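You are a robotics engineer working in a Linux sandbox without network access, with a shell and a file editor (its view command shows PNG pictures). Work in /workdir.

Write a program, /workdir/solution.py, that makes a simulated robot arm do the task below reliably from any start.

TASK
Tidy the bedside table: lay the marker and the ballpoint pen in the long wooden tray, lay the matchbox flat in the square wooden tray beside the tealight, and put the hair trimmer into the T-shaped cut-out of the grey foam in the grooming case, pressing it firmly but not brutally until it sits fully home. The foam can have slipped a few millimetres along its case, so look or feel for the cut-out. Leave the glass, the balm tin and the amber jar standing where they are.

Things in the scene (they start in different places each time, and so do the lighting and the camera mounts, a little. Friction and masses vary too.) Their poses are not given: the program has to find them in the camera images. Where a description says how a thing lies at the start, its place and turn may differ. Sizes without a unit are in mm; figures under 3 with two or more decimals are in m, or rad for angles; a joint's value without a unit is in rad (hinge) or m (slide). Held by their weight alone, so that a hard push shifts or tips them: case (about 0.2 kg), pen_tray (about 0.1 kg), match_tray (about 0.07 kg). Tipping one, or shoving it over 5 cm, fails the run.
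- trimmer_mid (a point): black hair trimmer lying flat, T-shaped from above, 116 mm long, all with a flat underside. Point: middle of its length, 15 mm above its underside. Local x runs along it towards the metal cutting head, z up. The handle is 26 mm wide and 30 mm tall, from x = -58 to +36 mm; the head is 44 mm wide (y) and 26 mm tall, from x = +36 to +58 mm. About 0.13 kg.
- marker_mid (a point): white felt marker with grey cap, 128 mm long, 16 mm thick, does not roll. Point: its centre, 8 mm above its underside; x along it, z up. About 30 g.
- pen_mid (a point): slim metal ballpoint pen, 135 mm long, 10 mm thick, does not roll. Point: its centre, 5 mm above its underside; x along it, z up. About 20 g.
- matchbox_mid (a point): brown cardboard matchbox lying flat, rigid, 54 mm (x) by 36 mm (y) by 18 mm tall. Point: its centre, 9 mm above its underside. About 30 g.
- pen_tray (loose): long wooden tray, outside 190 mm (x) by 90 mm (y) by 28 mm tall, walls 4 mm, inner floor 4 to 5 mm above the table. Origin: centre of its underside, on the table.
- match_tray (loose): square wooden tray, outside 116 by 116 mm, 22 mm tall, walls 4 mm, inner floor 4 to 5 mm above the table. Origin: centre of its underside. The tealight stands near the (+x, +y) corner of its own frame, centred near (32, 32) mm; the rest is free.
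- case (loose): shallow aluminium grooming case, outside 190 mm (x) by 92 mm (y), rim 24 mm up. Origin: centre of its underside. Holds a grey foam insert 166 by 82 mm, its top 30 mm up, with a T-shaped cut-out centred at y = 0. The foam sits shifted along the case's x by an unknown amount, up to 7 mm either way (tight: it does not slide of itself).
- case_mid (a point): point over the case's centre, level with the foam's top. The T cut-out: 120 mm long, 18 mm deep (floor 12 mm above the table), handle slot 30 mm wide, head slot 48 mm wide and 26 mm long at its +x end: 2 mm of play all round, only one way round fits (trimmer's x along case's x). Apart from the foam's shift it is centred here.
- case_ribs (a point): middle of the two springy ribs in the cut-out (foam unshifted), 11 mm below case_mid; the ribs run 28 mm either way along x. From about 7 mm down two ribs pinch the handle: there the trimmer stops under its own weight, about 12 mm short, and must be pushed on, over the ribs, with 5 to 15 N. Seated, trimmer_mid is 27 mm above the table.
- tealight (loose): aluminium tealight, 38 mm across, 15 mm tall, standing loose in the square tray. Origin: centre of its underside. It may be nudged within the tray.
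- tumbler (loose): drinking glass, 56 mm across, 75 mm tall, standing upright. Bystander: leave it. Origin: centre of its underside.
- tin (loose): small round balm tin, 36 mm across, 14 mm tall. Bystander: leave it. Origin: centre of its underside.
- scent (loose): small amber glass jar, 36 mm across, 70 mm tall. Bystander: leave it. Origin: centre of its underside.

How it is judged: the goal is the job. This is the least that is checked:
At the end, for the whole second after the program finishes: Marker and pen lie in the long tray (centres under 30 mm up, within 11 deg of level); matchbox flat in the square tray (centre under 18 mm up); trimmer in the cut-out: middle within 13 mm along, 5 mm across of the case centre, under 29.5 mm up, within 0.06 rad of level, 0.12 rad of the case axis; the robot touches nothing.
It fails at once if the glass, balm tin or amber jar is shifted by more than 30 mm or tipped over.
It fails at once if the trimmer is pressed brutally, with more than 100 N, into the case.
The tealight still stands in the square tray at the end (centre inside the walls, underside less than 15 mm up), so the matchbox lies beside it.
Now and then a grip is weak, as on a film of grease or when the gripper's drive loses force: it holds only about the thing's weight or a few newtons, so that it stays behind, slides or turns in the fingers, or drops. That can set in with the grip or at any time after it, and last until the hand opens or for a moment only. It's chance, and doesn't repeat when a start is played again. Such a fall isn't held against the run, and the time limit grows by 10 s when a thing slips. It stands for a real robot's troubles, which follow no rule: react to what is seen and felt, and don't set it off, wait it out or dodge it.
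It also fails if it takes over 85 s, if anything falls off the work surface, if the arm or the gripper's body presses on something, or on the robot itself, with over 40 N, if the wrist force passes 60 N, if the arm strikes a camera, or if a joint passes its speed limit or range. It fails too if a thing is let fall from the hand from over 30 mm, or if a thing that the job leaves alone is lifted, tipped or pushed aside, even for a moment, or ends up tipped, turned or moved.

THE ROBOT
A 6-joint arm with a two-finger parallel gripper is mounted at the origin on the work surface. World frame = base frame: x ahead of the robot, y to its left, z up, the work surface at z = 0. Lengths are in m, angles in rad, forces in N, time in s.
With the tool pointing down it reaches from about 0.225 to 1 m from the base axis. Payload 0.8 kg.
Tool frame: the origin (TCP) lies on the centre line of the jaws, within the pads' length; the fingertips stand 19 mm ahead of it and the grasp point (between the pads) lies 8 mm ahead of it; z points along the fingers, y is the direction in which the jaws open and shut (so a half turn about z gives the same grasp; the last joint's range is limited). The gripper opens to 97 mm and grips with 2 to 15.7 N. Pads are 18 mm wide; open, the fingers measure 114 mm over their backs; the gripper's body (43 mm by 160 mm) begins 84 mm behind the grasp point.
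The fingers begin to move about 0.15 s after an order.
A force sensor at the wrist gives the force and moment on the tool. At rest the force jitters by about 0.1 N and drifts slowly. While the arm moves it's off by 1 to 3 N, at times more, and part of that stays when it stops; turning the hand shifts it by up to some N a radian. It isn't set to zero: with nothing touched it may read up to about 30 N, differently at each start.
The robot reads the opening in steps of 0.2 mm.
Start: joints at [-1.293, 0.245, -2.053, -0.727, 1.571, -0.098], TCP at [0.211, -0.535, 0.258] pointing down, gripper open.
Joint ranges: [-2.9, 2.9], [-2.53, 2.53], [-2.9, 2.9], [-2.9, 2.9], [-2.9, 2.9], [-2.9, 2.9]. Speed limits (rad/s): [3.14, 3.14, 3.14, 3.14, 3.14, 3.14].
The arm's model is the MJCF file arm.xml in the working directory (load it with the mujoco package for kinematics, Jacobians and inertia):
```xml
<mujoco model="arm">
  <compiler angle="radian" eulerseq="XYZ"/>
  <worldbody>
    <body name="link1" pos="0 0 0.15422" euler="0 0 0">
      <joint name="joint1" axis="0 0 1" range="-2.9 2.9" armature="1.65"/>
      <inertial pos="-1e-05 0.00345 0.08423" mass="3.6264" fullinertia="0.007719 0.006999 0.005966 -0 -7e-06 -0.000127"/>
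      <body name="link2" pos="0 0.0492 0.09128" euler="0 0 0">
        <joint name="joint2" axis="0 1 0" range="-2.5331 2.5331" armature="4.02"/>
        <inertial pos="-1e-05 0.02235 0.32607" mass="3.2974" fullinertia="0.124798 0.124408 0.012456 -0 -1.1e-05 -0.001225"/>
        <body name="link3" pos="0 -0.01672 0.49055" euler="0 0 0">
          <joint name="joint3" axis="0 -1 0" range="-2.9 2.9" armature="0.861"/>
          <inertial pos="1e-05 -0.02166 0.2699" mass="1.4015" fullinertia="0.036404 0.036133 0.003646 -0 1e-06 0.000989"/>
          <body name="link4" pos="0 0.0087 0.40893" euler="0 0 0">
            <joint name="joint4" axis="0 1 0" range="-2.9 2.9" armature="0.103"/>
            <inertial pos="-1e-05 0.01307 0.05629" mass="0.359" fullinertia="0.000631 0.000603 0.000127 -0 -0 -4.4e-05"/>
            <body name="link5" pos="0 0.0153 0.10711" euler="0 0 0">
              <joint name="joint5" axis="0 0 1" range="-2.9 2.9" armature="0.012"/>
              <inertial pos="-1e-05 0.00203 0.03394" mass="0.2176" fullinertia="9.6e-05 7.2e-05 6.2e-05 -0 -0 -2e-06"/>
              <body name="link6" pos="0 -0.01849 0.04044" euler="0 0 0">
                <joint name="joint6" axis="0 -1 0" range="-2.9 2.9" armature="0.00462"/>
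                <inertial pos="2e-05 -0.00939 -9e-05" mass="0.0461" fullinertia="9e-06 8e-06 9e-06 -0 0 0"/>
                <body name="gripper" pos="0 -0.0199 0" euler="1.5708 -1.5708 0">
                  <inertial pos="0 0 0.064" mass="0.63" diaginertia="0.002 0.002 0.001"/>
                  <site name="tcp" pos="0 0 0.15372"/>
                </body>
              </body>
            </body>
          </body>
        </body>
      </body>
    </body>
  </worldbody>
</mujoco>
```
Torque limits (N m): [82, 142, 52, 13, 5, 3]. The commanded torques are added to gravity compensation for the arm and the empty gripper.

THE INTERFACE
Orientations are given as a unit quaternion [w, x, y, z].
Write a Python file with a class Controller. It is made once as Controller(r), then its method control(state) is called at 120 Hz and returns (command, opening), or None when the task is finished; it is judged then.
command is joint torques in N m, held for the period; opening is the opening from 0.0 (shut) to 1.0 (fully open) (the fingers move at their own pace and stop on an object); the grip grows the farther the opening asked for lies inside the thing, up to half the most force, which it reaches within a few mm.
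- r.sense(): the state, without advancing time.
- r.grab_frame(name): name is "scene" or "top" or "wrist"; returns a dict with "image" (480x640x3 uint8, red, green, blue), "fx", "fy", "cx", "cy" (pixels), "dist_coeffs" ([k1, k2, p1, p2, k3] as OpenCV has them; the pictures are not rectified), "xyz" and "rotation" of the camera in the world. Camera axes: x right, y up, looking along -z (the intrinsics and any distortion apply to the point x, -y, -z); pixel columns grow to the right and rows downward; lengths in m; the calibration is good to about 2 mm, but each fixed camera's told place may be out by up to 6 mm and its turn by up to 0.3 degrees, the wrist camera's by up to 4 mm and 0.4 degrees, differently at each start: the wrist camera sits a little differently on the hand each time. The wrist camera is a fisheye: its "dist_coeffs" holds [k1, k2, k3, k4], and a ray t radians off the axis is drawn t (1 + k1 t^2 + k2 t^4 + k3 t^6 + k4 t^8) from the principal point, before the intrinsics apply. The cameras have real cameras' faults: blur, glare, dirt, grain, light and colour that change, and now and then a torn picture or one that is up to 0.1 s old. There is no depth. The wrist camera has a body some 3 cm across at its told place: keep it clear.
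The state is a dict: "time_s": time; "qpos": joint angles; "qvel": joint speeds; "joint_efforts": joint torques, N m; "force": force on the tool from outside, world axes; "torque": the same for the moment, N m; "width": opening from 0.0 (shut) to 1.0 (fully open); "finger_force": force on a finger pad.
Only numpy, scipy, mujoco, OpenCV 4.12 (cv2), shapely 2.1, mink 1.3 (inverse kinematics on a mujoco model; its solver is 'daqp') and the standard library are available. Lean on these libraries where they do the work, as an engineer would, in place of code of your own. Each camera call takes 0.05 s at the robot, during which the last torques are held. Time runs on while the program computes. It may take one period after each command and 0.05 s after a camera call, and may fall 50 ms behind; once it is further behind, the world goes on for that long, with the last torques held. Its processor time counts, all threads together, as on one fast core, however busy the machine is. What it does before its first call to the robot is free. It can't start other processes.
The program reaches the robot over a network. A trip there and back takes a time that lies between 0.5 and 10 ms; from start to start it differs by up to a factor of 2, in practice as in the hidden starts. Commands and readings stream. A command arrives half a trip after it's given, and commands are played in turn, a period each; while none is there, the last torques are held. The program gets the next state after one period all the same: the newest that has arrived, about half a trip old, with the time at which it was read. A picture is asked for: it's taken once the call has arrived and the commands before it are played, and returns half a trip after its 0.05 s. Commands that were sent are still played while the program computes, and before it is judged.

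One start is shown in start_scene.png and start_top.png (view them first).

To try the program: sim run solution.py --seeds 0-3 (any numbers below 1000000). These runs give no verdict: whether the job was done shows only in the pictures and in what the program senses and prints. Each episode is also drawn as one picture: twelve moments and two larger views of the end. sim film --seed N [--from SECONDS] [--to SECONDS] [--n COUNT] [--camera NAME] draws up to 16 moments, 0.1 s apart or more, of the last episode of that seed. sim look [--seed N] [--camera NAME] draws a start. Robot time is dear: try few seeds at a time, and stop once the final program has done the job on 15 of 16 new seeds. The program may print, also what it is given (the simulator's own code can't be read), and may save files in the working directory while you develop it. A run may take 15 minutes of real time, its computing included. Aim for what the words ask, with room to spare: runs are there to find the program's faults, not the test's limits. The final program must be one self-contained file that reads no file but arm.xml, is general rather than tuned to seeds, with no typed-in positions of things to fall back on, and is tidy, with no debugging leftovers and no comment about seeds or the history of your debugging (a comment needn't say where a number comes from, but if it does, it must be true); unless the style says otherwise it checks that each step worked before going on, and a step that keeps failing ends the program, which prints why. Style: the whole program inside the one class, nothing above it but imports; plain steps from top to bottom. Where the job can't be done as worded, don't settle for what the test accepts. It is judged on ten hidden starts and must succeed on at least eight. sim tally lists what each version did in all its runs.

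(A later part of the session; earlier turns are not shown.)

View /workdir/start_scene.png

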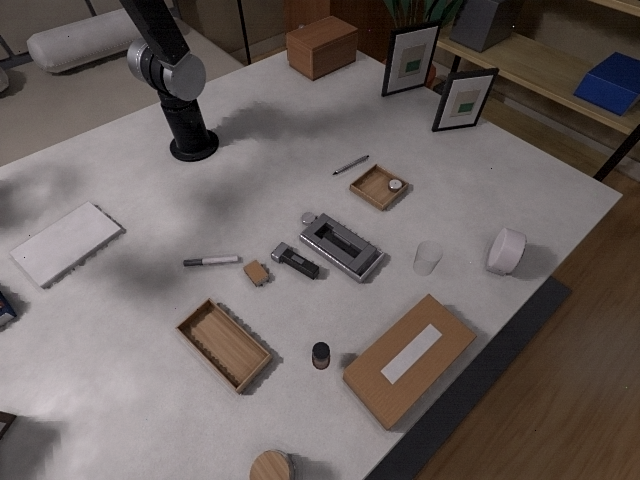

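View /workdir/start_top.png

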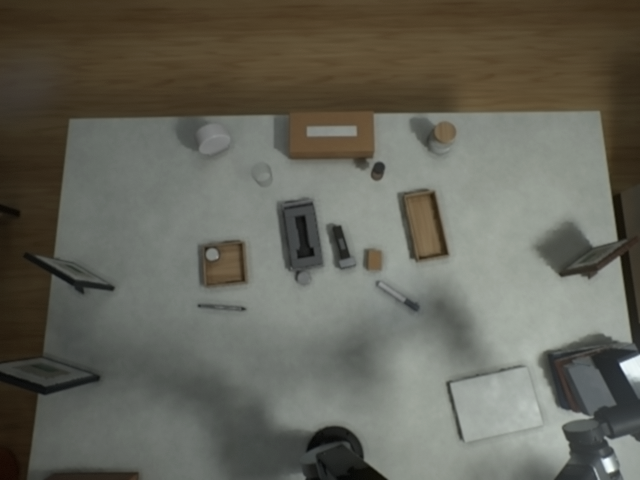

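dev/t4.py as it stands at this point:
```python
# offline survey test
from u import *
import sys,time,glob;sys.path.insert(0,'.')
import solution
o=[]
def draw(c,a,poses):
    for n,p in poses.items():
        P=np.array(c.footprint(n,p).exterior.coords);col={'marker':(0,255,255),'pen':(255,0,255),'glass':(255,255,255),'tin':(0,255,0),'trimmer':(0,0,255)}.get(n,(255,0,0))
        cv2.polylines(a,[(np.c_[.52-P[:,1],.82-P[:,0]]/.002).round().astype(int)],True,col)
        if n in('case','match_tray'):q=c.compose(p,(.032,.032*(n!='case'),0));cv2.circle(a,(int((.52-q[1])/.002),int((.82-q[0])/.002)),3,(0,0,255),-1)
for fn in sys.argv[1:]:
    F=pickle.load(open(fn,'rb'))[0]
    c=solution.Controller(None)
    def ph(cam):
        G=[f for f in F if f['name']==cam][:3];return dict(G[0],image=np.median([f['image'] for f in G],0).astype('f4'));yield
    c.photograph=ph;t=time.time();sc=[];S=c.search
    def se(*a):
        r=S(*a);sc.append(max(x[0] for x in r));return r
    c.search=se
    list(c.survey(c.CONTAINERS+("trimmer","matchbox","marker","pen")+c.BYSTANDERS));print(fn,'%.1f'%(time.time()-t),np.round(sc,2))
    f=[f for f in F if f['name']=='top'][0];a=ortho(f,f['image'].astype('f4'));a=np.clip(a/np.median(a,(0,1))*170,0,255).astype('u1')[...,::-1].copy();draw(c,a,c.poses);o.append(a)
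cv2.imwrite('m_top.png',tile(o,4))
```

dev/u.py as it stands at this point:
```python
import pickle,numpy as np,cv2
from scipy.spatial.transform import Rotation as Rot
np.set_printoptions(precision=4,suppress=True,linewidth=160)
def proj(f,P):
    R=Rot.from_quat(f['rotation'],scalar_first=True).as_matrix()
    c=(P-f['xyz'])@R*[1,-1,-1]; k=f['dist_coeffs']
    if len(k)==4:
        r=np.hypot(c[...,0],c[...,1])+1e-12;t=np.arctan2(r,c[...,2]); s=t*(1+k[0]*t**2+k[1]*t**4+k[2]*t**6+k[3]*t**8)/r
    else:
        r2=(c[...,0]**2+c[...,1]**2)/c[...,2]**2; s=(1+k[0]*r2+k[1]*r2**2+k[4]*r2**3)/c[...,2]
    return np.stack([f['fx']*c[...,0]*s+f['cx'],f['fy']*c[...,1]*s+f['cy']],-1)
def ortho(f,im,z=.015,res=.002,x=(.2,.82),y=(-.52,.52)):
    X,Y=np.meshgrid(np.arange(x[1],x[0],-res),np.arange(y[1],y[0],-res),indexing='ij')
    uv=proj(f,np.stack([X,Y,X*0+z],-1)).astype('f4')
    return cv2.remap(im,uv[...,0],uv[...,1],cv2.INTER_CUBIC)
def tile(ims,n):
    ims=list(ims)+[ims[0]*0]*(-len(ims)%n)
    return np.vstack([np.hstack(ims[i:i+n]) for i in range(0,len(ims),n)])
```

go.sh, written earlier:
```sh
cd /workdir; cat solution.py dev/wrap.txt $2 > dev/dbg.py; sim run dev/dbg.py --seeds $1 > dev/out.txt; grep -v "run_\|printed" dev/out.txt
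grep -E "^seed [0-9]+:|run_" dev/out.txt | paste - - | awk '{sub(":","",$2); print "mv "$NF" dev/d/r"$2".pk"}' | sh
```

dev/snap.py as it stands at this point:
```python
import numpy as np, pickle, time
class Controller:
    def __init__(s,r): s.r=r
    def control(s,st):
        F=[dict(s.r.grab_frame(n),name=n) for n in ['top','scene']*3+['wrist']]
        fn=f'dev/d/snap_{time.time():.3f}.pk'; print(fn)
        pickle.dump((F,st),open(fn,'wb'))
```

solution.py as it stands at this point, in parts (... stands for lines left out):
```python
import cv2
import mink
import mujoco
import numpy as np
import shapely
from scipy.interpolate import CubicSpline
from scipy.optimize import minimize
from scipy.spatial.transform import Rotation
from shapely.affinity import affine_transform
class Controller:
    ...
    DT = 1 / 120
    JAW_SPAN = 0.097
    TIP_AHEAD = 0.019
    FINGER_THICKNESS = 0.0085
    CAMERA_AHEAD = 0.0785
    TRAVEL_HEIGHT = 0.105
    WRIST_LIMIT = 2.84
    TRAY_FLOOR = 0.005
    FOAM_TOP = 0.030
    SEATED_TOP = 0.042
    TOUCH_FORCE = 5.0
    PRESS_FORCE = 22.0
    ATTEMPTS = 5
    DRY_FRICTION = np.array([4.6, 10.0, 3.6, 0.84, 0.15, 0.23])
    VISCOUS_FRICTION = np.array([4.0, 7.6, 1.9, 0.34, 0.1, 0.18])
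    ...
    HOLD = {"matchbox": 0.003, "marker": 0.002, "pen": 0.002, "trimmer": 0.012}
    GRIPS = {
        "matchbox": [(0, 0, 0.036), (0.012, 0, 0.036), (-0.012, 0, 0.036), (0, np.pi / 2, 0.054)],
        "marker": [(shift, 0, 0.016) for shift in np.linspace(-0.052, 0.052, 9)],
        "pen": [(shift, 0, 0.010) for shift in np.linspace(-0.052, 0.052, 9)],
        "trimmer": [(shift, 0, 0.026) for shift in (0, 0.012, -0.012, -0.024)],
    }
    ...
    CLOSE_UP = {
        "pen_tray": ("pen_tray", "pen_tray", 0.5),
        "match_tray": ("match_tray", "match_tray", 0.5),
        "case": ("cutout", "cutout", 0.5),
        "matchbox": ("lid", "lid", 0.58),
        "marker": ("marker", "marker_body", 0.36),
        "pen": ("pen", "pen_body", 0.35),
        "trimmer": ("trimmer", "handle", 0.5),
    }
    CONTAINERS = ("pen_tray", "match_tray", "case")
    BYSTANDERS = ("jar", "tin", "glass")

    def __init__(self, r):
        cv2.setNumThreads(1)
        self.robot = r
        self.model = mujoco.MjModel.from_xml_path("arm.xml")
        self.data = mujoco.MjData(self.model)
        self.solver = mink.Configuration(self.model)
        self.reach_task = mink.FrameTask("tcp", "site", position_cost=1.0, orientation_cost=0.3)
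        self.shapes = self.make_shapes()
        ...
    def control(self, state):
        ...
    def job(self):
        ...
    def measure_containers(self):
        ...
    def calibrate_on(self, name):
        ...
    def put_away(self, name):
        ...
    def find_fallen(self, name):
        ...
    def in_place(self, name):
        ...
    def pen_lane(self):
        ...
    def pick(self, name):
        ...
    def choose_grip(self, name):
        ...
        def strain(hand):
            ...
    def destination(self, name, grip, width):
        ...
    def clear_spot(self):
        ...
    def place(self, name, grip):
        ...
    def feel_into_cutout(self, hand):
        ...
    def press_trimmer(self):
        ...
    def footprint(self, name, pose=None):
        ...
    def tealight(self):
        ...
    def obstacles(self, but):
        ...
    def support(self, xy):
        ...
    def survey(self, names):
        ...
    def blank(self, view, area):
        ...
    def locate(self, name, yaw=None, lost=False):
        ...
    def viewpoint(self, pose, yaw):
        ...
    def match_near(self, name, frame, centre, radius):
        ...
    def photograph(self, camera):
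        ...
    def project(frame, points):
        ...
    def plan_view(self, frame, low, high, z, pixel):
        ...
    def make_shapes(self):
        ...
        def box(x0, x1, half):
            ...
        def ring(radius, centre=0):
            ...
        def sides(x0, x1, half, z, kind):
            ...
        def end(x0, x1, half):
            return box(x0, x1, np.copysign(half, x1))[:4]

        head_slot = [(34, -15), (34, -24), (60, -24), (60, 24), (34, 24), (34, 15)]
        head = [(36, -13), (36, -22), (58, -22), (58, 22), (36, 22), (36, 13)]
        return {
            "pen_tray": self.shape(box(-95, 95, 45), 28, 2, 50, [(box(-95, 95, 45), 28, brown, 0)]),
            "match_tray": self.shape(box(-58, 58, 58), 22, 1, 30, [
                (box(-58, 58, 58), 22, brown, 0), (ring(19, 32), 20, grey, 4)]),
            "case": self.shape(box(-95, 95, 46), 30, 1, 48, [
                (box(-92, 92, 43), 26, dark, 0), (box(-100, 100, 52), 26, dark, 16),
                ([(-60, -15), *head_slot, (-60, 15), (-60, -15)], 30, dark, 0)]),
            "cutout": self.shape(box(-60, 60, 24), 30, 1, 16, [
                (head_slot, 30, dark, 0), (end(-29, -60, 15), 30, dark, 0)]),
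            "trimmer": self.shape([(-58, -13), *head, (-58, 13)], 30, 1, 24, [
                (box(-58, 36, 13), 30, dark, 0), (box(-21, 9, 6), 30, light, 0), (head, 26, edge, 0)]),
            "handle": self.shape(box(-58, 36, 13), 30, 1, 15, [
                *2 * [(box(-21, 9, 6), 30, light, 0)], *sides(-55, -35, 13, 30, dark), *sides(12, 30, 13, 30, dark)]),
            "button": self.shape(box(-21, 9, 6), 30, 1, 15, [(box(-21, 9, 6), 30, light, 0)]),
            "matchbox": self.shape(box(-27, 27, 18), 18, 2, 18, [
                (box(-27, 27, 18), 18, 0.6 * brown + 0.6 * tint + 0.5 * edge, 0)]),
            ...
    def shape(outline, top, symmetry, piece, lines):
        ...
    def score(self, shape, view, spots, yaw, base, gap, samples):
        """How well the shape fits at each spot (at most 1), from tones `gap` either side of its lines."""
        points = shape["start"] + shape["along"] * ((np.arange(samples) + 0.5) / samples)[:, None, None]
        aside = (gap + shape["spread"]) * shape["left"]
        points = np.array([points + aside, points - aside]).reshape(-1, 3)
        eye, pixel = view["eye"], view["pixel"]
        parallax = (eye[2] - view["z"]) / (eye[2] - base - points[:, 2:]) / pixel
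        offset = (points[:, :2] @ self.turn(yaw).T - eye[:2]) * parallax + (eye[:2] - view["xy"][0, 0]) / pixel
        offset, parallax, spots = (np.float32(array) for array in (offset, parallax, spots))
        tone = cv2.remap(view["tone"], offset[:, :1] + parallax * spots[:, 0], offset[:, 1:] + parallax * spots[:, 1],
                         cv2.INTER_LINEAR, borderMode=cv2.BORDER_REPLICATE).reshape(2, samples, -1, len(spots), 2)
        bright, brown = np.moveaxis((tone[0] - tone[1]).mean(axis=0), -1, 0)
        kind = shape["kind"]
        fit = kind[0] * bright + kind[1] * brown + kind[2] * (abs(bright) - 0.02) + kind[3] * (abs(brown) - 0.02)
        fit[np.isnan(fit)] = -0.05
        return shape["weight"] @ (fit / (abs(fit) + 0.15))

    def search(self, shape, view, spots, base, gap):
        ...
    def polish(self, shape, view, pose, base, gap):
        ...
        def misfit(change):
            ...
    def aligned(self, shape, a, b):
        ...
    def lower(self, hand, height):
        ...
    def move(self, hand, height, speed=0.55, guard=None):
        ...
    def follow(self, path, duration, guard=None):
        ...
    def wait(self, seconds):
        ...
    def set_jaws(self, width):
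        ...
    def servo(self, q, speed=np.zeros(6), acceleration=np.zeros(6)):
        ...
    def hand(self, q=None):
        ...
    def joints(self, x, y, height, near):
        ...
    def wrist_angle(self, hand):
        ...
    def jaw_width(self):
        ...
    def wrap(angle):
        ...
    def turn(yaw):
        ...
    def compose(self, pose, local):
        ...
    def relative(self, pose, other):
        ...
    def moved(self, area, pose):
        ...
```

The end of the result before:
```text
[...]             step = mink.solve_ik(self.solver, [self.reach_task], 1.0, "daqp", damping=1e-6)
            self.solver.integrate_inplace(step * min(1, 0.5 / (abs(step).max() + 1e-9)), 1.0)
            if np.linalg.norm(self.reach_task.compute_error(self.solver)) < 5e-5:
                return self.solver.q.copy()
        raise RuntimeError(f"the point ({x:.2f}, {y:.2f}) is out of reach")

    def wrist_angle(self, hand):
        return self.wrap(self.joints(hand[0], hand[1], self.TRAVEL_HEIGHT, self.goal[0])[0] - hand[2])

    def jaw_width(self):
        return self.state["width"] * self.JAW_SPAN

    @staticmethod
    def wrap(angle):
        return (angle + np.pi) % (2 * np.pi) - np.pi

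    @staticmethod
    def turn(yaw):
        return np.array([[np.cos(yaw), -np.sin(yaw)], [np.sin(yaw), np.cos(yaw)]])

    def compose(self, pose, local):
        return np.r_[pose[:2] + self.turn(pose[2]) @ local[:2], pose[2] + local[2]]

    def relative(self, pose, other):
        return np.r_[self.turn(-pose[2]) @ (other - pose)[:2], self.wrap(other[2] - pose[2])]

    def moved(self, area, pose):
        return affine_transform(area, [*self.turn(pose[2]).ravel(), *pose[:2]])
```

```bash
cd /workdir; sed -i 's/at each spot (at most 1), from/at each spot (about 1 at best), from/' solution.py; sim run solution.py --seeds 1000-1007 | tee dev/f1.txt | grep -v "printed"
```

```text
seed 1000: ran (46.59 s, 2.64 s of it while the program computed)
  peaks (forces smoothed over 0.04 s; joint_speed as a share of its limit): {'wrist_N': 21.51, 'joint_speed': 0.75}
    matchbox put away at 18.2 s
    marker put away at 26.5 s
    pen put away at 33.8 s
    the trimmer's top is at 42.0 mm (seated: 42 mm)
    trimmer put away at 45.3 s
seed 1001: ran (51.5 s, 2.77 s of it while the program computed)
  peaks (forces smoothed over 0.04 s; joint_speed as a share of its limit): {'wrist_N': 21.82, 'joint_speed': 0.75}
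    matchbox put away at 16.1 s
    marker put away at 27.5 s
    pen put away at 35.3 s
    the trimmer's top is at 42.0 mm (seated: 42 mm)
    trimmer put away at 50.2 s
seed 1002: ran (50.85 s, 2.84 s of it while the program computed)
  peaks (forces smoothed over 0.04 s; joint_speed as a share of its limit): {'wrist_N': 21.18, 'joint_speed': 0.75}
    matchbox put away at 18.1 s
    marker put away at 25.8 s
    pen put away at 33.2 s
    the trimmer's top is at 42.0 mm (seated: 42 mm)
    trimmer put away at 49.5 s
seed 1003: ran (46.08 s, 3.63 s of it while the program computed)
  peaks (forces smoothed over 0.04 s; joint_speed as a share of its limit): {'wrist_N': 1.96, 'joint_speed': 0.74}
    the matchbox did not stay in the hand; looking for it again
    the matchbox did not stay in the hand; looking for it again
    the matchbox did not stay in the hand; looking for it again
    the matchbox did not stay in the hand; looking for it again
    the matchbox did not stay in the hand; looking for it again
    Stopped at 44.6 s: the matchbox is not in its place after 5 attempts
seed 1004: ran (52.05 s, 2.89 s of it while the program computed)
  peaks (forces smoothed over 0.04 s; joint_speed as a share of its limit): {'wrist_N': 19.71, 'joint_speed': 0.75}
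    matchbox put away at 16.7 s
    marker put away at 25.3 s
    pen put away at 36.3 s
    the trimmer's top is at 42.0 mm (seated: 42 mm)
    trimmer put away at 50.8 s
seed 1005: ran (52.45 s, 3.08 s of it while the program computed)
  peaks (forces smoothed over 0.04 s; joint_speed as a share of its limit): {'wrist_N': 21.06, 'joint_speed': 0.75}
    matchbox put away at 18.6 s
    marker put away at 26.4 s
    pen put away at 35.0 s
    the trimmer's top is at 42.0 mm (seated: 42 mm)
    trimmer put away at 51.1 s
seed 1006: ran (49.08 s, 2.84 s of it while the program computed)
  peaks (forces smoothed over 0.04 s; joint_speed as a share of its limit): {'wrist_N': 20.76, 'joint_speed': 0.75}
    matchbox put away at 17.6 s
    marker put away at 25.4 s
    pen put away at 32.7 s
    the trimmer's top is at 42.0 mm (seated: 42 mm)
    trimmer put away at 47.8 s
seed 1007: ran (49.93 s, 3.12 s of it while the program computed)
  peaks (forces smoothed over 0.04 s; joint_speed as a share of its limit): {'wrist_N': 21.74, 'joint_speed': 0.75}
    matchbox put away at 17.3 s
    marker put away at 25.0 s
    pen put away at 33.7 s
    the trimmer's top is at 42.0 mm (seated: 42 mm)
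    trimmer put away at 48.6 s
seed 1000 drawn, picture: /workdir/pics/film_67_1000.png
seed 1001 drawn, picture: /workdir/pics/film_67_1001.png
seed 1002 drawn, picture: /workdir/pics/film_67_1002.png
seed 1003 drawn, picture: /workdir/pics/film_67_1003.png
seed 1004 drawn, picture: /workdir/pics/film_67_1004.png
seed 1005 drawn, picture: /workdir/pics/film_67_1005.png
seed 1006 drawn, picture: /workdir/pics/film_67_1006.png
seed 1007 drawn, picture: /workdir/pics/film_67_1007.png
8 run
```

View /workdir/pics/film_67_1003.png

```bash
cd /workdir; sim film --seed 1003 --from 9 --to 19 --n 16 --camera wrist
```

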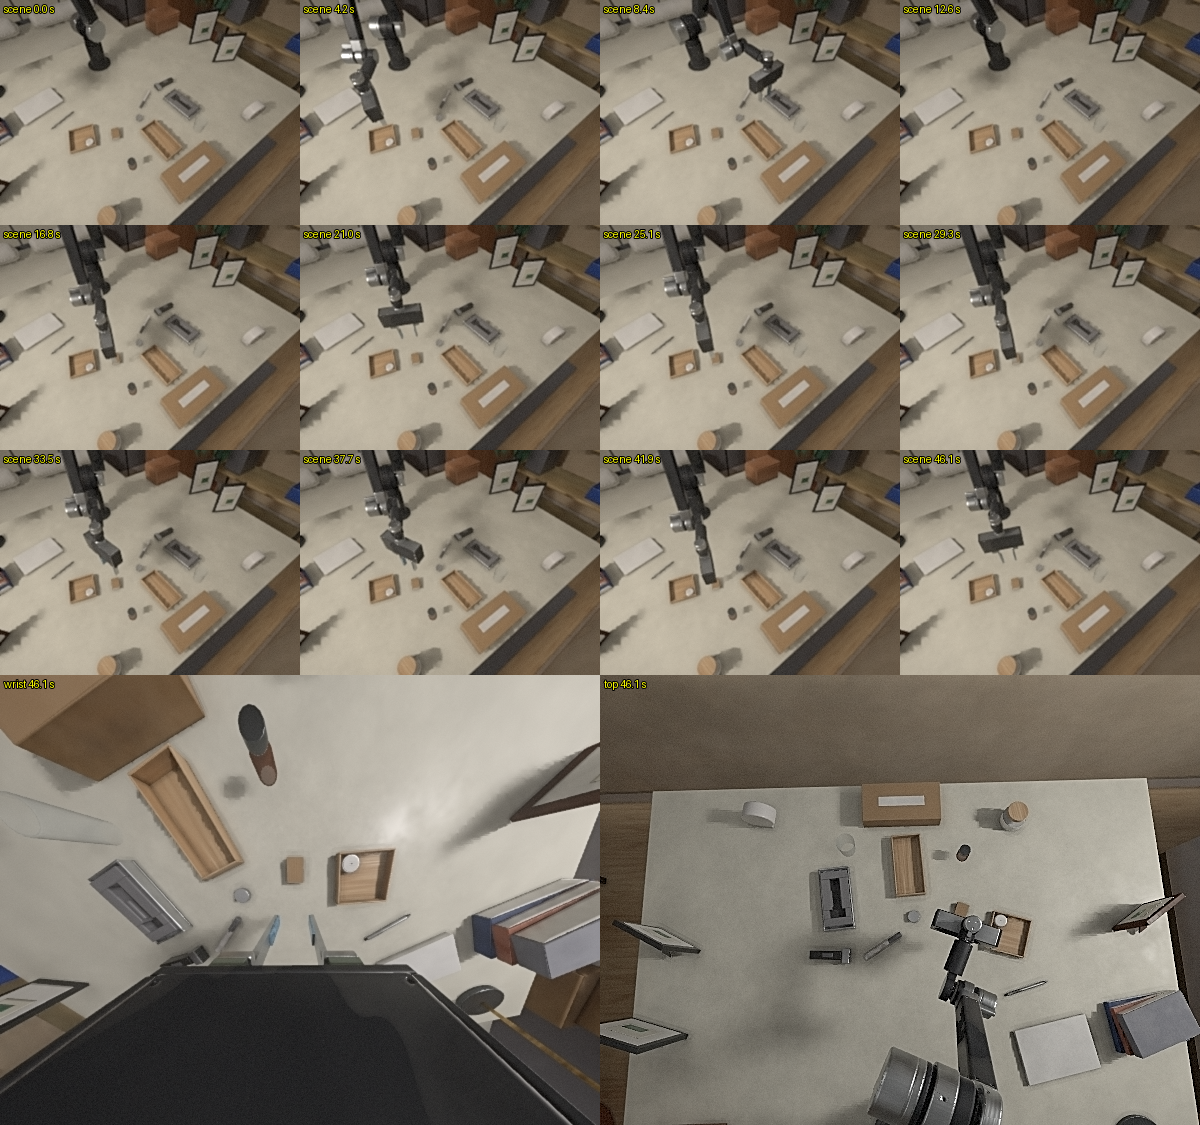

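```text
picture: /workdir/pics/part_0_1003.png
```

```bash
cd /workdir; cat > dev/x_short.txt <<'E'

class Controller(Controller):
    def job(s):
        s.home=s.hand(); s.goal=(np.array(s.state['qpos']),np.zeros(6))
        yield from s.survey(s.CONTAINERS + ("trimmer", "matchbox", "marker", "pen") + s.BYSTANDERS)
E
sh dev/go.sh 1003 dev/x_short.txt; python dev/t4.py dev/d/r1003.pk; python -c "
import cv2;a=cv2.imread('m_top.png')[:,:520];cv2.imwrite('m.png',cv2.resize(a,None,fx=2.5,fy=2.5))
import pickle;print(pickle.load(open('dev/d/r1003.pk','rb'))[3])"
```

View /workdir/m.png

```text
seed 1003: ran (4.88 s, 2.92 s of it while the program computed)
  peaks (forces smoothed over 0.04 s; joint_speed as a share of its limit): {'wrist_N': 0.04, 'joint_speed': 0.0}
    cam [0. 0.]
seed 1003 drawn, picture: /workdir/pics/film_68_1003.png
1 run
dev/d/r1003.pk 5.5 [0.75 0.74 0.69 0.71 0.7  0.71 0.73 0.6  0.73 0.76 0.7  0.66 0.63 0.69 0.57 0.58 0.46 0.46 0.47 0.3 ]
{'pen_tray': array([ 0.67843061, -0.0097981 ,  0.09420376]), 'match_tray': array([ 0.46173082, -0.2962845 , -0.31612487]), 'case': array([0.5849676 , 0.20910931, 3.25071511]), 'trimmer': array([0.41438032, 0.22474043, 4.71366524]), 'matchbox': array([ 0.71554682, -0.18480305,  2.63136253]), 'marker': array([0.43963973, 0.0686397 , 5.29002845]), 'pen': array([ 0.30362657, -0.34491892,  1.86152139]), 'jar': array([ 0.53046223, -0.13035103, -0.03329496]), 'tin': array([ 0.52317709, -0.02054696, -0.24403875]), 'glass': array([0.73415718, 0.17016026, 0.17466879])}
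```

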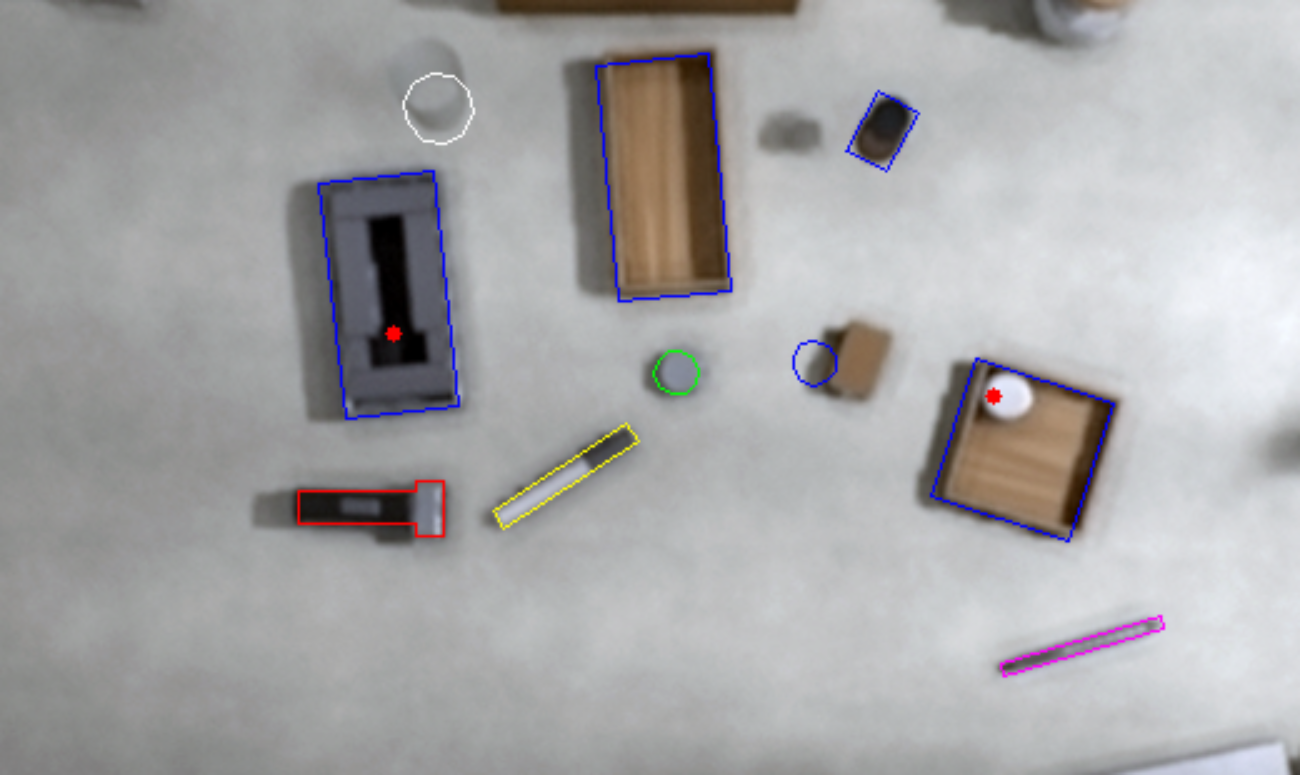

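```bash
cd /workdir; grep -n "def survey" -A 42 solution.py; grep -n "self.survey" solution.py; ls dev/d | tr '\n' ' '
```

```text
305:    def survey(self, names):
306-        """Find things in both fixed cameras; a match counts double where the two agree."""
307-        views = []
308-        for camera in ("top", "scene"):
309-            frame = yield from self.photograph(camera)
310-            views.append(self.plan_view(frame, (0.15, -0.58), (0.86, 0.58), 0.02, 0.002))
311-        xy = views[0]["xy"]
312-        within = (abs(xy[..., 0] - 0.5) < 0.27) & (abs(xy[..., 1]) < 0.5)
313-        for view in views:
314-            tone = view["tone"]
315-            detail = cv2.dilate(abs(tone - cv2.blur(tone, (21, 21))).sum(axis=2), np.ones((5, 5)))
316-            view["busy"] = within & ((detail > 0.08) | (tone[..., 1] > np.median(tone[..., 1]) + 0.2))
317-            for name in self.poses.keys() - set(names):
318-                self.blank(view, self.footprint(name))
319-        for name in names:
320-            shape = self.shapes[name]
321-            step, gap = (3, 0.006) if name in self.CONTAINERS else (2, 0.004)
322-            candidates = [(view["busy"] & np.isfinite(view["tone"][..., 0]))[::step, ::step] for view in views]
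323-            top, scene = [self.search(shape, view, xy[::step, ::step][mask], 0.0, gap)
324-                          for view, mask in zip(views, candidates)]
325-            votes = [(score, pose, pose) for score, pose in top + scene]
326-            votes += [(s + t, a, b) for s, a in top for t, b in scene
327-                      if np.linalg.norm((a - b)[:2]) < 0.035 and self.aligned(shape, a, b)]
328-            score, *poses = max(votes, key=lambda vote: vote[0])
329-            if score < 0.35:
330-                if name in self.BYSTANDERS:
331-                    continue
332-                raise RuntimeError(f"the fixed cameras do not show the {name}")
333-            self.poses[name] = poses[0]
334-            for view, pose in zip(views, poses):
335-                self.blank(view, self.footprint(name, pose))
336-
337-    def blank(self, view, area):
338-        """Hide an area that is accounted for from later searches."""
339-        inside = shapely.contains_xy(area.buffer(0.004), view["xy"][..., 0], view["xy"][..., 1])
340-        view["tone"][inside] = np.nan
341-
342-    def locate(self, name, yaw=None, lost=False):
343-        """Measure a thing's pose with the wrist camera straight above it, searching wider if need be."""
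344-        for _ in range(4):
345-            expected, empty = self.poses[name], self.held_width is None
346-            if empty:
347-                self.opening = 0.5
91:        yield from self.survey(self.CONTAINERS + ("trimmer", "matchbox", "marker", "pen") + self.BYSTANDERS)
361:                yield from self.survey([name])
c1.pk c15.pk c16.pk c2.pk c5.pk c9.pk probe0.pk r0.pk r1.pk r10.pk r1003.pk r11.pk r12.pk r15.pk r16.pk r18.pk r2.pk r3.pk r4.pk r5.pk r6.pk r7.pk r8.pk r9.pk s0.pk s1.pk s10.pk s11.pk s12.pk s13.pk s14.pk s15.pk s16.pk s17.pk s18.pk s19.pk s2.pk s3.pk s4.pk s5.pk s6.pk s7.pk s8.pk s9.pk slot11.pk slot12.pk slot16.pk slot3.pk
```

```bash
cd /workdir; python - <<'E'
s=open('solution.py').read()
def rep(a,b):
    global s
    assert s.count(a)==1,a
    s=s.replace(a,b)
rep('''    BYSTANDERS = ("jar", "tin", "glass")
''','''    BYSTANDERS = ("jar", "tin", "glass")
    # Most distinctive first: each find is hidden from the searches after it.
    SURVEY_ORDER = (*CONTAINERS, "trimmer", "matchbox", "jar", "marker", "pen", "tin", "glass")
''')
rep('self.survey(self.CONTAINERS + ("trimmer", "matchbox", "marker", "pen") + self.BYSTANDERS)','self.survey(self.SURVEY_ORDER)')
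rep('self.survey([name])','self.survey((name, *self.BYSTANDERS))')
rep('''        for name in names:
            shape = self.shapes[name]''','''        for name in sorted(names, key=self.SURVEY_ORDER.index):
            shape = self.shapes[name]''')
rep('''                (box(-27, 27, 18), 18, 0.6 * brown + 0.6 * tint + 0.5 * edge, 0)]),''','''                (box(-27, 27, 18), 18, brown, 0),
                ([(-18, 0), (18, 0)], 18, plain - tint, 5), *2 * [([(0, -9), (0, 9)], 18, plain - tint, 12)]]),''')
open('solution.py','w').write(s)
E
sed -i "s/snap_{time.time():.3f}/snap_{__import__(\"os\").urandom(4).hex()}/" dev/snap.py
sim run dev/snap.py --seeds 20-43 | grep -E "^seed.*ran|snap_" | paste - - | awk '{sub(":","",$2); print "mv "$NF" dev/d/s"$2".pk"}' | sh
cat > dev/t13.py <<'E'
from u import *
import sys;sys.path.insert(0,'.')
import solution,inspect,textwrap
src=textwrap.dedent(inspect.getsource(solution.Controller.survey)).replace("        if score < 0.35:","        self.txt+=f' {name[:7]} {score:.2f}/'+'%.2f'%max([0]+[v[0] for v in votes if np.linalg.norm((v[1]-poses[0])[:2])>.05])\n        if score < 0.35:")
g=dict(vars(solution));exec(src,g);solution.Controller.survey=g['survey'];o=[]
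for fn in sys.argv[2:]:
    F=pickle.load(open(fn,'rb'))[0];c=solution.Controller(None);c.txt=''
    def ph(cam):
        G=[f for f in F if f['name']==cam][:3];return dict(G[0],image=np.median([f['image'] for f in G],0).astype('f4'));yield
    c.photograph=ph;list(c.survey(c.SURVEY_ORDER));print(fn[6:-3],c.txt)
    f=[f for f in F if f['name']=='top'][0];a=ortho(f,f['image'].astype('f4'));a=np.clip(a/np.median(a,(0,1))*170,0,255).astype('u1')[...,::-1].copy()
    for n,p in c.poses.items():
        P=np.array(c.footprint(n,p).exterior.coords);col={'marker':(0,255,255),'pen':(255,0,255),'glass':(255,255,255),'tin':(0,255,0),'trimmer':(0,0,255),'matchbox':(255,255,0),'jar':(0,128,255)}.get(n,(255,0,0))
        cv2.polylines(a,[(np.c_[.52-P[:,1],.82-P[:,0]]/.002).round().astype(int)],True,col)
        if n in('case','match_tray'):q=c.compose(p,(.032,.032*(n!='case'),0));cv2.circle(a,(int((.52-q[1])/.002),int((.82-q[0])/.002)),3,(0,0,255),-1)
    cv2.putText(a,fn[6:-3],(5,300),0,.6,(0,0,255),2);o.append(a)
cv2.imwrite(sys.argv[1],tile(o,4))
E
export OMP_NUM_THREADS=1; python dev/t13.py m_top.png dev/d/r1003.pk dev/d/s{0..19}.pk > t.txt & python dev/t13.py m.png dev/d/s{20..43}.pk; wait; cat t.txt
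```

View /workdir/m.png

```text
s20  pen_tra 1.50/0.91 match_t 1.44/0.00 case 1.48/0.00 trimmer 1.35/0.45 matchbo 1.32/0.50 jar 1.64/0.66 marker 1.32/0.42 pen 1.29/0.83 tin 0.90/0.31 glass 0.47/0.46
s21  pen_tra 1.39/0.00 match_t 1.35/0.00 case 1.30/0.46 trimmer 1.26/0.88 matchbo 1.32/0.00 jar 1.59/0.68 marker 1.18/0.42 pen 1.39/0.50 tin 0.95/0.32 glass 0.57/0.38
s22  pen_tra 1.42/0.38 match_t 1.41/0.00 case 1.45/0.00 trimmer 1.37/0.46 matchbo 1.15/0.00 jar 1.53/0.61 marker 1.24/0.40 pen 1.34/0.79 tin 0.81/0.37 glass 0.68/0.47
s23  pen_tra 1.53/0.45 match_t 1.45/0.00 case 1.41/0.00 trimmer 0.78/0.69 matchbo 1.29/0.60 jar 1.41/0.68 marker 0.45/0.43 pen 0.79/0.78 tin 0.84/0.64 glass 0.46/0.35
s24  pen_tra 1.52/1.03 match_t 1.43/0.00 case 1.43/0.55 trimmer 1.22/0.45 matchbo 1.28/0.00 jar 1.71/0.81 marker 1.38/0.44 pen 1.30/0.82 tin 0.60/0.34 glass 0.89/0.33
s25  pen_tra 1.39/0.00 match_t 1.30/0.00 case 1.31/0.49 trimmer 1.30/0.81 matchbo 1.24/0.00 jar 1.61/0.55 marker 1.29/0.80 pen 1.15/0.72 tin 0.25/0.23 glass 0.40/0.38
s26  pen_tra 1.54/0.43 match_t 1.34/0.00 case 1.45/0.00 trimmer 1.34/0.86 matchbo 1.48/0.52 jar 1.66/0.99 marker 1.21/0.47 pen 1.39/0.51 tin 0.65/0.38 glass 0.49/0.38
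s27  pen_tra 1.51/0.93 match_t 1.42/0.00 case 1.37/0.56 trimmer 1.44/0.40 matchbo 1.39/0.00 jar 1.64/0.59 marker 1.09/0.39 pen 1.35/0.82 tin 0.86/0.23 glass 0.45/0.37
s28  pen_tra 1.50/0.48 match_t 1.40/0.00 case 1.35/0.00 trimmer 1.45/0.86 matchbo 1.35/0.12 jar 1.69/0.89 marker 1.31/0.38 pen 1.25/0.00 tin 0.68/0.22 glass 0.45/0.25
s29  pen_tra 1.47/0.00 match_t 1.37/0.00 case 1.41/0.00 trimmer 1.22/0.82 matchbo 1.35/0.00 jar 1.57/0.63 marker 1.26/0.38 pen 1.40/0.85 tin 0.57/0.35 glass 0.51/0.30
s30  pen_tra 1.45/0.43 match_t 1.41/0.00 case 1.49/0.00 trimmer 1.29/0.41 matchbo 1.29/0.00 jar 1.66/0.58 marker 1.27/0.52 pen 1.37/0.76 tin 0.81/0.28 glass 0.44/0.42
s31  pen_tra 1.53/0.40 match_t 1.38/0.00 case 1.30/0.00 trimmer 1.42/0.43 matchbo 1.31/0.50 jar 1.66/0.53 marker 1.28/0.42 pen 1.23/0.81 tin 0.81/0.20 glass 0.63/0.43
s32  pen_tra 1.21/0.76 match_t 1.38/0.00 case 1.51/0.00 trimmer 1.30/0.36 matchbo 1.49/0.00 jar 1.55/0.65 marker 0.45/0.33 pen 1.13/0.49 tin 0.84/0.28 glass 0.47/0.32
s33  pen_tra 1.53/0.51 match_t 1.39/0.00 case 1.34/0.00 trimmer 1.50/0.44 matchbo 1.41/0.00 jar 1.63/0.88 marker 1.41/0.90 pen 1.51/0.00 tin 0.70/0.35 glass 0.46/0.45
s34  pen_tra 1.59/0.00 match_t 1.49/0.00 case 1.44/0.00 trimmer 1.36/0.90 matchbo 1.34/0.51 jar 1.59/0.75 marker 1.39/0.00 pen 1.28/0.80 tin 0.87/0.32 glass 0.47/0.26
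s35  pen_tra 1.35/0.75 match_t 1.36/0.00 case 1.45/0.00 trimmer 1.43/0.90 matchbo 1.46/0.00 jar 1.66/1.10 marker 1.23/0.42 pen 1.34/0.78 tin 0.85/0.28 glass 0.47/0.41
s36  pen_tra 1.40/0.38 match_t 1.41/0.00 case 1.45/0.00 trimmer 1.21/0.95 matchbo 1.33/0.00 jar 1.49/1.10 marker 1.35/0.00 pen 1.28/0.89 tin 0.66/0.28 glass 0.45/0.26
s37  pen_tra 1.45/0.89 match_t 1.33/0.00 case 1.42/0.00 trimmer 1.26/0.46 matchbo 1.49/0.00 jar 0.70/0.60 marker 1.21/0.77 pen 1.11/0.86 tin 0.33/0.33 glass 0.46/0.43
s38  pen_tra 1.47/0.00 match_t 1.32/0.00 case 1.39/1.03 trimmer 1.22/0.40 matchbo 1.25/0.43 jar 0.67/0.56 marker 0.77/0.68 pen 1.15/0.83 tin 0.71/0.49 glass 0.45/0.45
s39  pen_tra 1.41/0.36 match_t 1.30/0.00 case 1.38/0.00 trimmer 1.24/0.48 matchbo 1.34/0.35 jar 1.46/0.68 marker 0.71/0.40 pen 1.36/0.41 tin 0.33/0.20 glass 0.46/0.39
s40  pen_tra 1.38/0.36 match_t 1.36/0.00 case 1.38/0.00 trimmer 1.33/0.75 matchbo 1.40/0.00 jar 1.52/0.61 marker 1.21/0.40 pen 1.31/0.42 tin 0.67/0.34 glass 0.46/0.26
s41  pen_tra 1.38/0.75 match_t 1.41/0.00 case 1.27/0.00 trimmer 1.23/0.36 matchbo 1.40/0.00 jar 1.58/0.66 marker 1.32/0.00 pen 1.16/0.45 tin 0.81/0.35 glass 0.45/0.44
s42  pen_tra 1.50/0.39 match_t 1.43/0.00 case 1.40/0.50 trimmer 1.20/0.36 matchbo 1.24/0.00 jar 1.64/0.74 marker 1.10/0.82 pen 1.27/0.89 tin 0.32/0.19 glass 0.43/0.40
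s43  pen_tra 1.44/0.42 match_t 1.42/0.00 case 1.48/0.00 trimmer 1.32/0.90 matchbo 1.37/0.49 jar 1.67/0.62 marker 1.19/0.45 pen 1.31/0.43 tin 0.46/0.34 glass 0.57/0.43
r1003  pen_tra 1.49/0.98 match_t 1.40/0.00 case 1.41/0.00 trimmer 1.33/0.83 matchbo 1.28/0.00 jar 1.64/1.09 marker 1.36/0.78 pen 1.33/0.89 tin 0.92/0.36 glass 0.47/0.40
s0  pen_tra 1.44/0.90 match_t 1.20/0.00 case 1.17/1.04 trimmer 1.28/0.41 matchbo 1.32/0.50 jar 0.80/0.58 marker 1.29/0.44 pen 1.12/0.39 tin 0.66/0.28 glass 0.80/0.45
s1  pen_tra 1.54/0.45 match_t 1.39/0.00 case 1.54/0.00 trimmer 1.14/0.84 matchbo 1.49/0.00 jar 1.55/0.59 marker 1.08/0.82 pen 1.36/0.73 tin 0.90/0.54 glass 0.47/0.27
s2  pen_tra 1.55/0.52 match_t 1.47/0.00 case 1.45/0.00 trimmer 1.33/0.81 matchbo 1.45/0.58 jar 1.64/0.72 marker 1.25/0.49 pen 1.29/0.86 tin 0.58/0.32 glass 0.62/0.47
s3  pen_tra 1.50/0.98 match_t 1.42/0.00 case 1.34/0.00 trimmer 1.27/0.44 matchbo 1.33/0.52 jar 1.64/0.64 marker 1.21/0.00 pen 1.28/0.42 tin 0.60/0.20 glass 0.53/0.21
s4  pen_tra 1.54/0.43 match_t 1.45/0.00 case 1.41/0.00 trimmer 1.29/0.83 matchbo 1.31/0.00 jar 1.60/0.68 marker 1.38/0.82 pen 1.23/0.84 tin 0.57/0.31 glass 0.63/0.35
s5  pen_tra 1.33/0.35 match_t 1.30/0.00 case 1.46/0.00 trimmer 1.41/0.45 matchbo 1.30/0.00 jar 1.69/0.53 marker 1.16/0.84 pen 1.32/0.41 tin 0.75/0.19 glass 0.46/0.38
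s6  pen_tra 1.46/0.44 match_t 1.38/0.00 case 1.46/0.00 trimmer 1.40/0.41 matchbo 1.52/0.00 jar 1.68/0.67 marker 1.30/0.80 pen 1.22/0.42 tin 0.88/0.28 glass 0.47/0.39
s7  pen_tra 1.55/0.42 match_t 1.43/0.00 case 1.44/0.00 trimmer 1.36/0.83 matchbo 1.34/0.00 jar 1.71/0.61 marker 1.19/0.75 pen 1.26/0.79 tin 0.46/0.35 glass 0.46/0.36
s8  pen_tra 1.45/0.46 match_t 1.38/0.00 case 1.47/0.00 trimmer 1.43/0.85 matchbo 1.41/0.48 jar 1.65/0.65 marker 1.25/0.46 pen 1.41/0.44 tin 0.90/0.67 glass 0.62/0.48
s9  pen_tra 1.43/0.86 match_t 1.29/0.00 case 1.38/0.00 trimmer 1.32/0.44 matchbo 1.25/0.00 jar 1.66/0.64 marker 1.19/0.82 pen 1.16/0.49 tin 0.31/0.28 glass 0.44/0.42
s10  pen_tra 1.51/0.40 match_t 1.35/0.00 case 1.36/0.00 trimmer 1.25/0.40 matchbo 1.44/0.00 jar 1.64/0.69 marker 1.22/0.36 pen 1.32/0.55 tin 0.69/0.32 glass 0.45/0.41
s11  pen_tra 1.50/0.44 match_t 1.37/0.00 case 1.34/0.00 trimmer 1.17/0.33 matchbo 1.32/0.56 jar 1.59/0.62 marker 1.15/0.76 pen 1.23/0.35 tin 0.87/0.49 glass 0.56/0.28
s12  pen_tra 1.52/0.00 match_t 1.37/0.00 case 1.33/0.00 trimmer 1.15/0.43 matchbo 1.37/0.00 jar 1.58/0.62 marker 1.31/0.48 pen 1.34/0.87 tin 0.65/0.44 glass 0.32/0.30
s13  pen_tra 1.53/0.00 match_t 1.34/0.00 case 1.40/0.50 trimmer 1.24/0.86 matchbo 1.24/0.00 jar 1.64/0.68 marker 1.30/0.44 pen 0.95/0.70 tin 0.51/0.24 glass 0.49/0.39
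s14  pen_tra 1.51/0.45 match_t 1.33/0.00 case 1.43/0.00 trimmer 1.39/0.45 matchbo 1.30/0.00 jar 1.67/0.60 marker 1.05/0.39 pen 1.28/0.43 tin 0.46/0.20 glass 0.53/0.36
s15  pen_tra 1.53/0.00 match_t 1.41/0.00 case 1.49/0.00 trimmer 1.21/0.84 matchbo 1.49/0.00 jar 1.66/0.63 marker 1.14/0.74 pen 1.35/0.45 tin 0.95/0.18 glass 0.46/0.40
s16  pen_tra 1.39/0.00 match_t 1.16/0.22 case 1.32/0.49 trimmer 1.28/0.75 matchbo 1.42/0.00 jar 1.59/0.57 marker 1.24/0.36 pen 1.23/0.35 tin 0.75/0.47 glass 0.39/0.34
s17  pen_tra 1.46/0.49 match_t 1.36/0.00 case 1.50/0.00 trimmer 1.23/0.47 matchbo 1.32/0.00 jar 1.66/0.99 marker 1.02/0.41 pen 1.35/0.81 tin 0.87/0.25 glass 0.47/0.42
s18  pen_tra 1.45/0.49 match_t 1.29/0.00 case 1.41/0.55 trimmer 1.34/0.37 matchbo 1.38/0.00 jar 1.61/0.69 marker 1.16/0.83 pen 1.27/0.53 tin 0.79/0.51 glass 0.82/0.38
s19  pen_tra 1.53/0.80 match_t 1.38/0.00 case 1.43/0.00 trimmer 1.49/0.95 matchbo 1.39/0.00 jar 1.65/0.63 marker 1.43/0.43 pen 1.35/0.41 tin 0.88/0.32 glass 0.52/0.42
```

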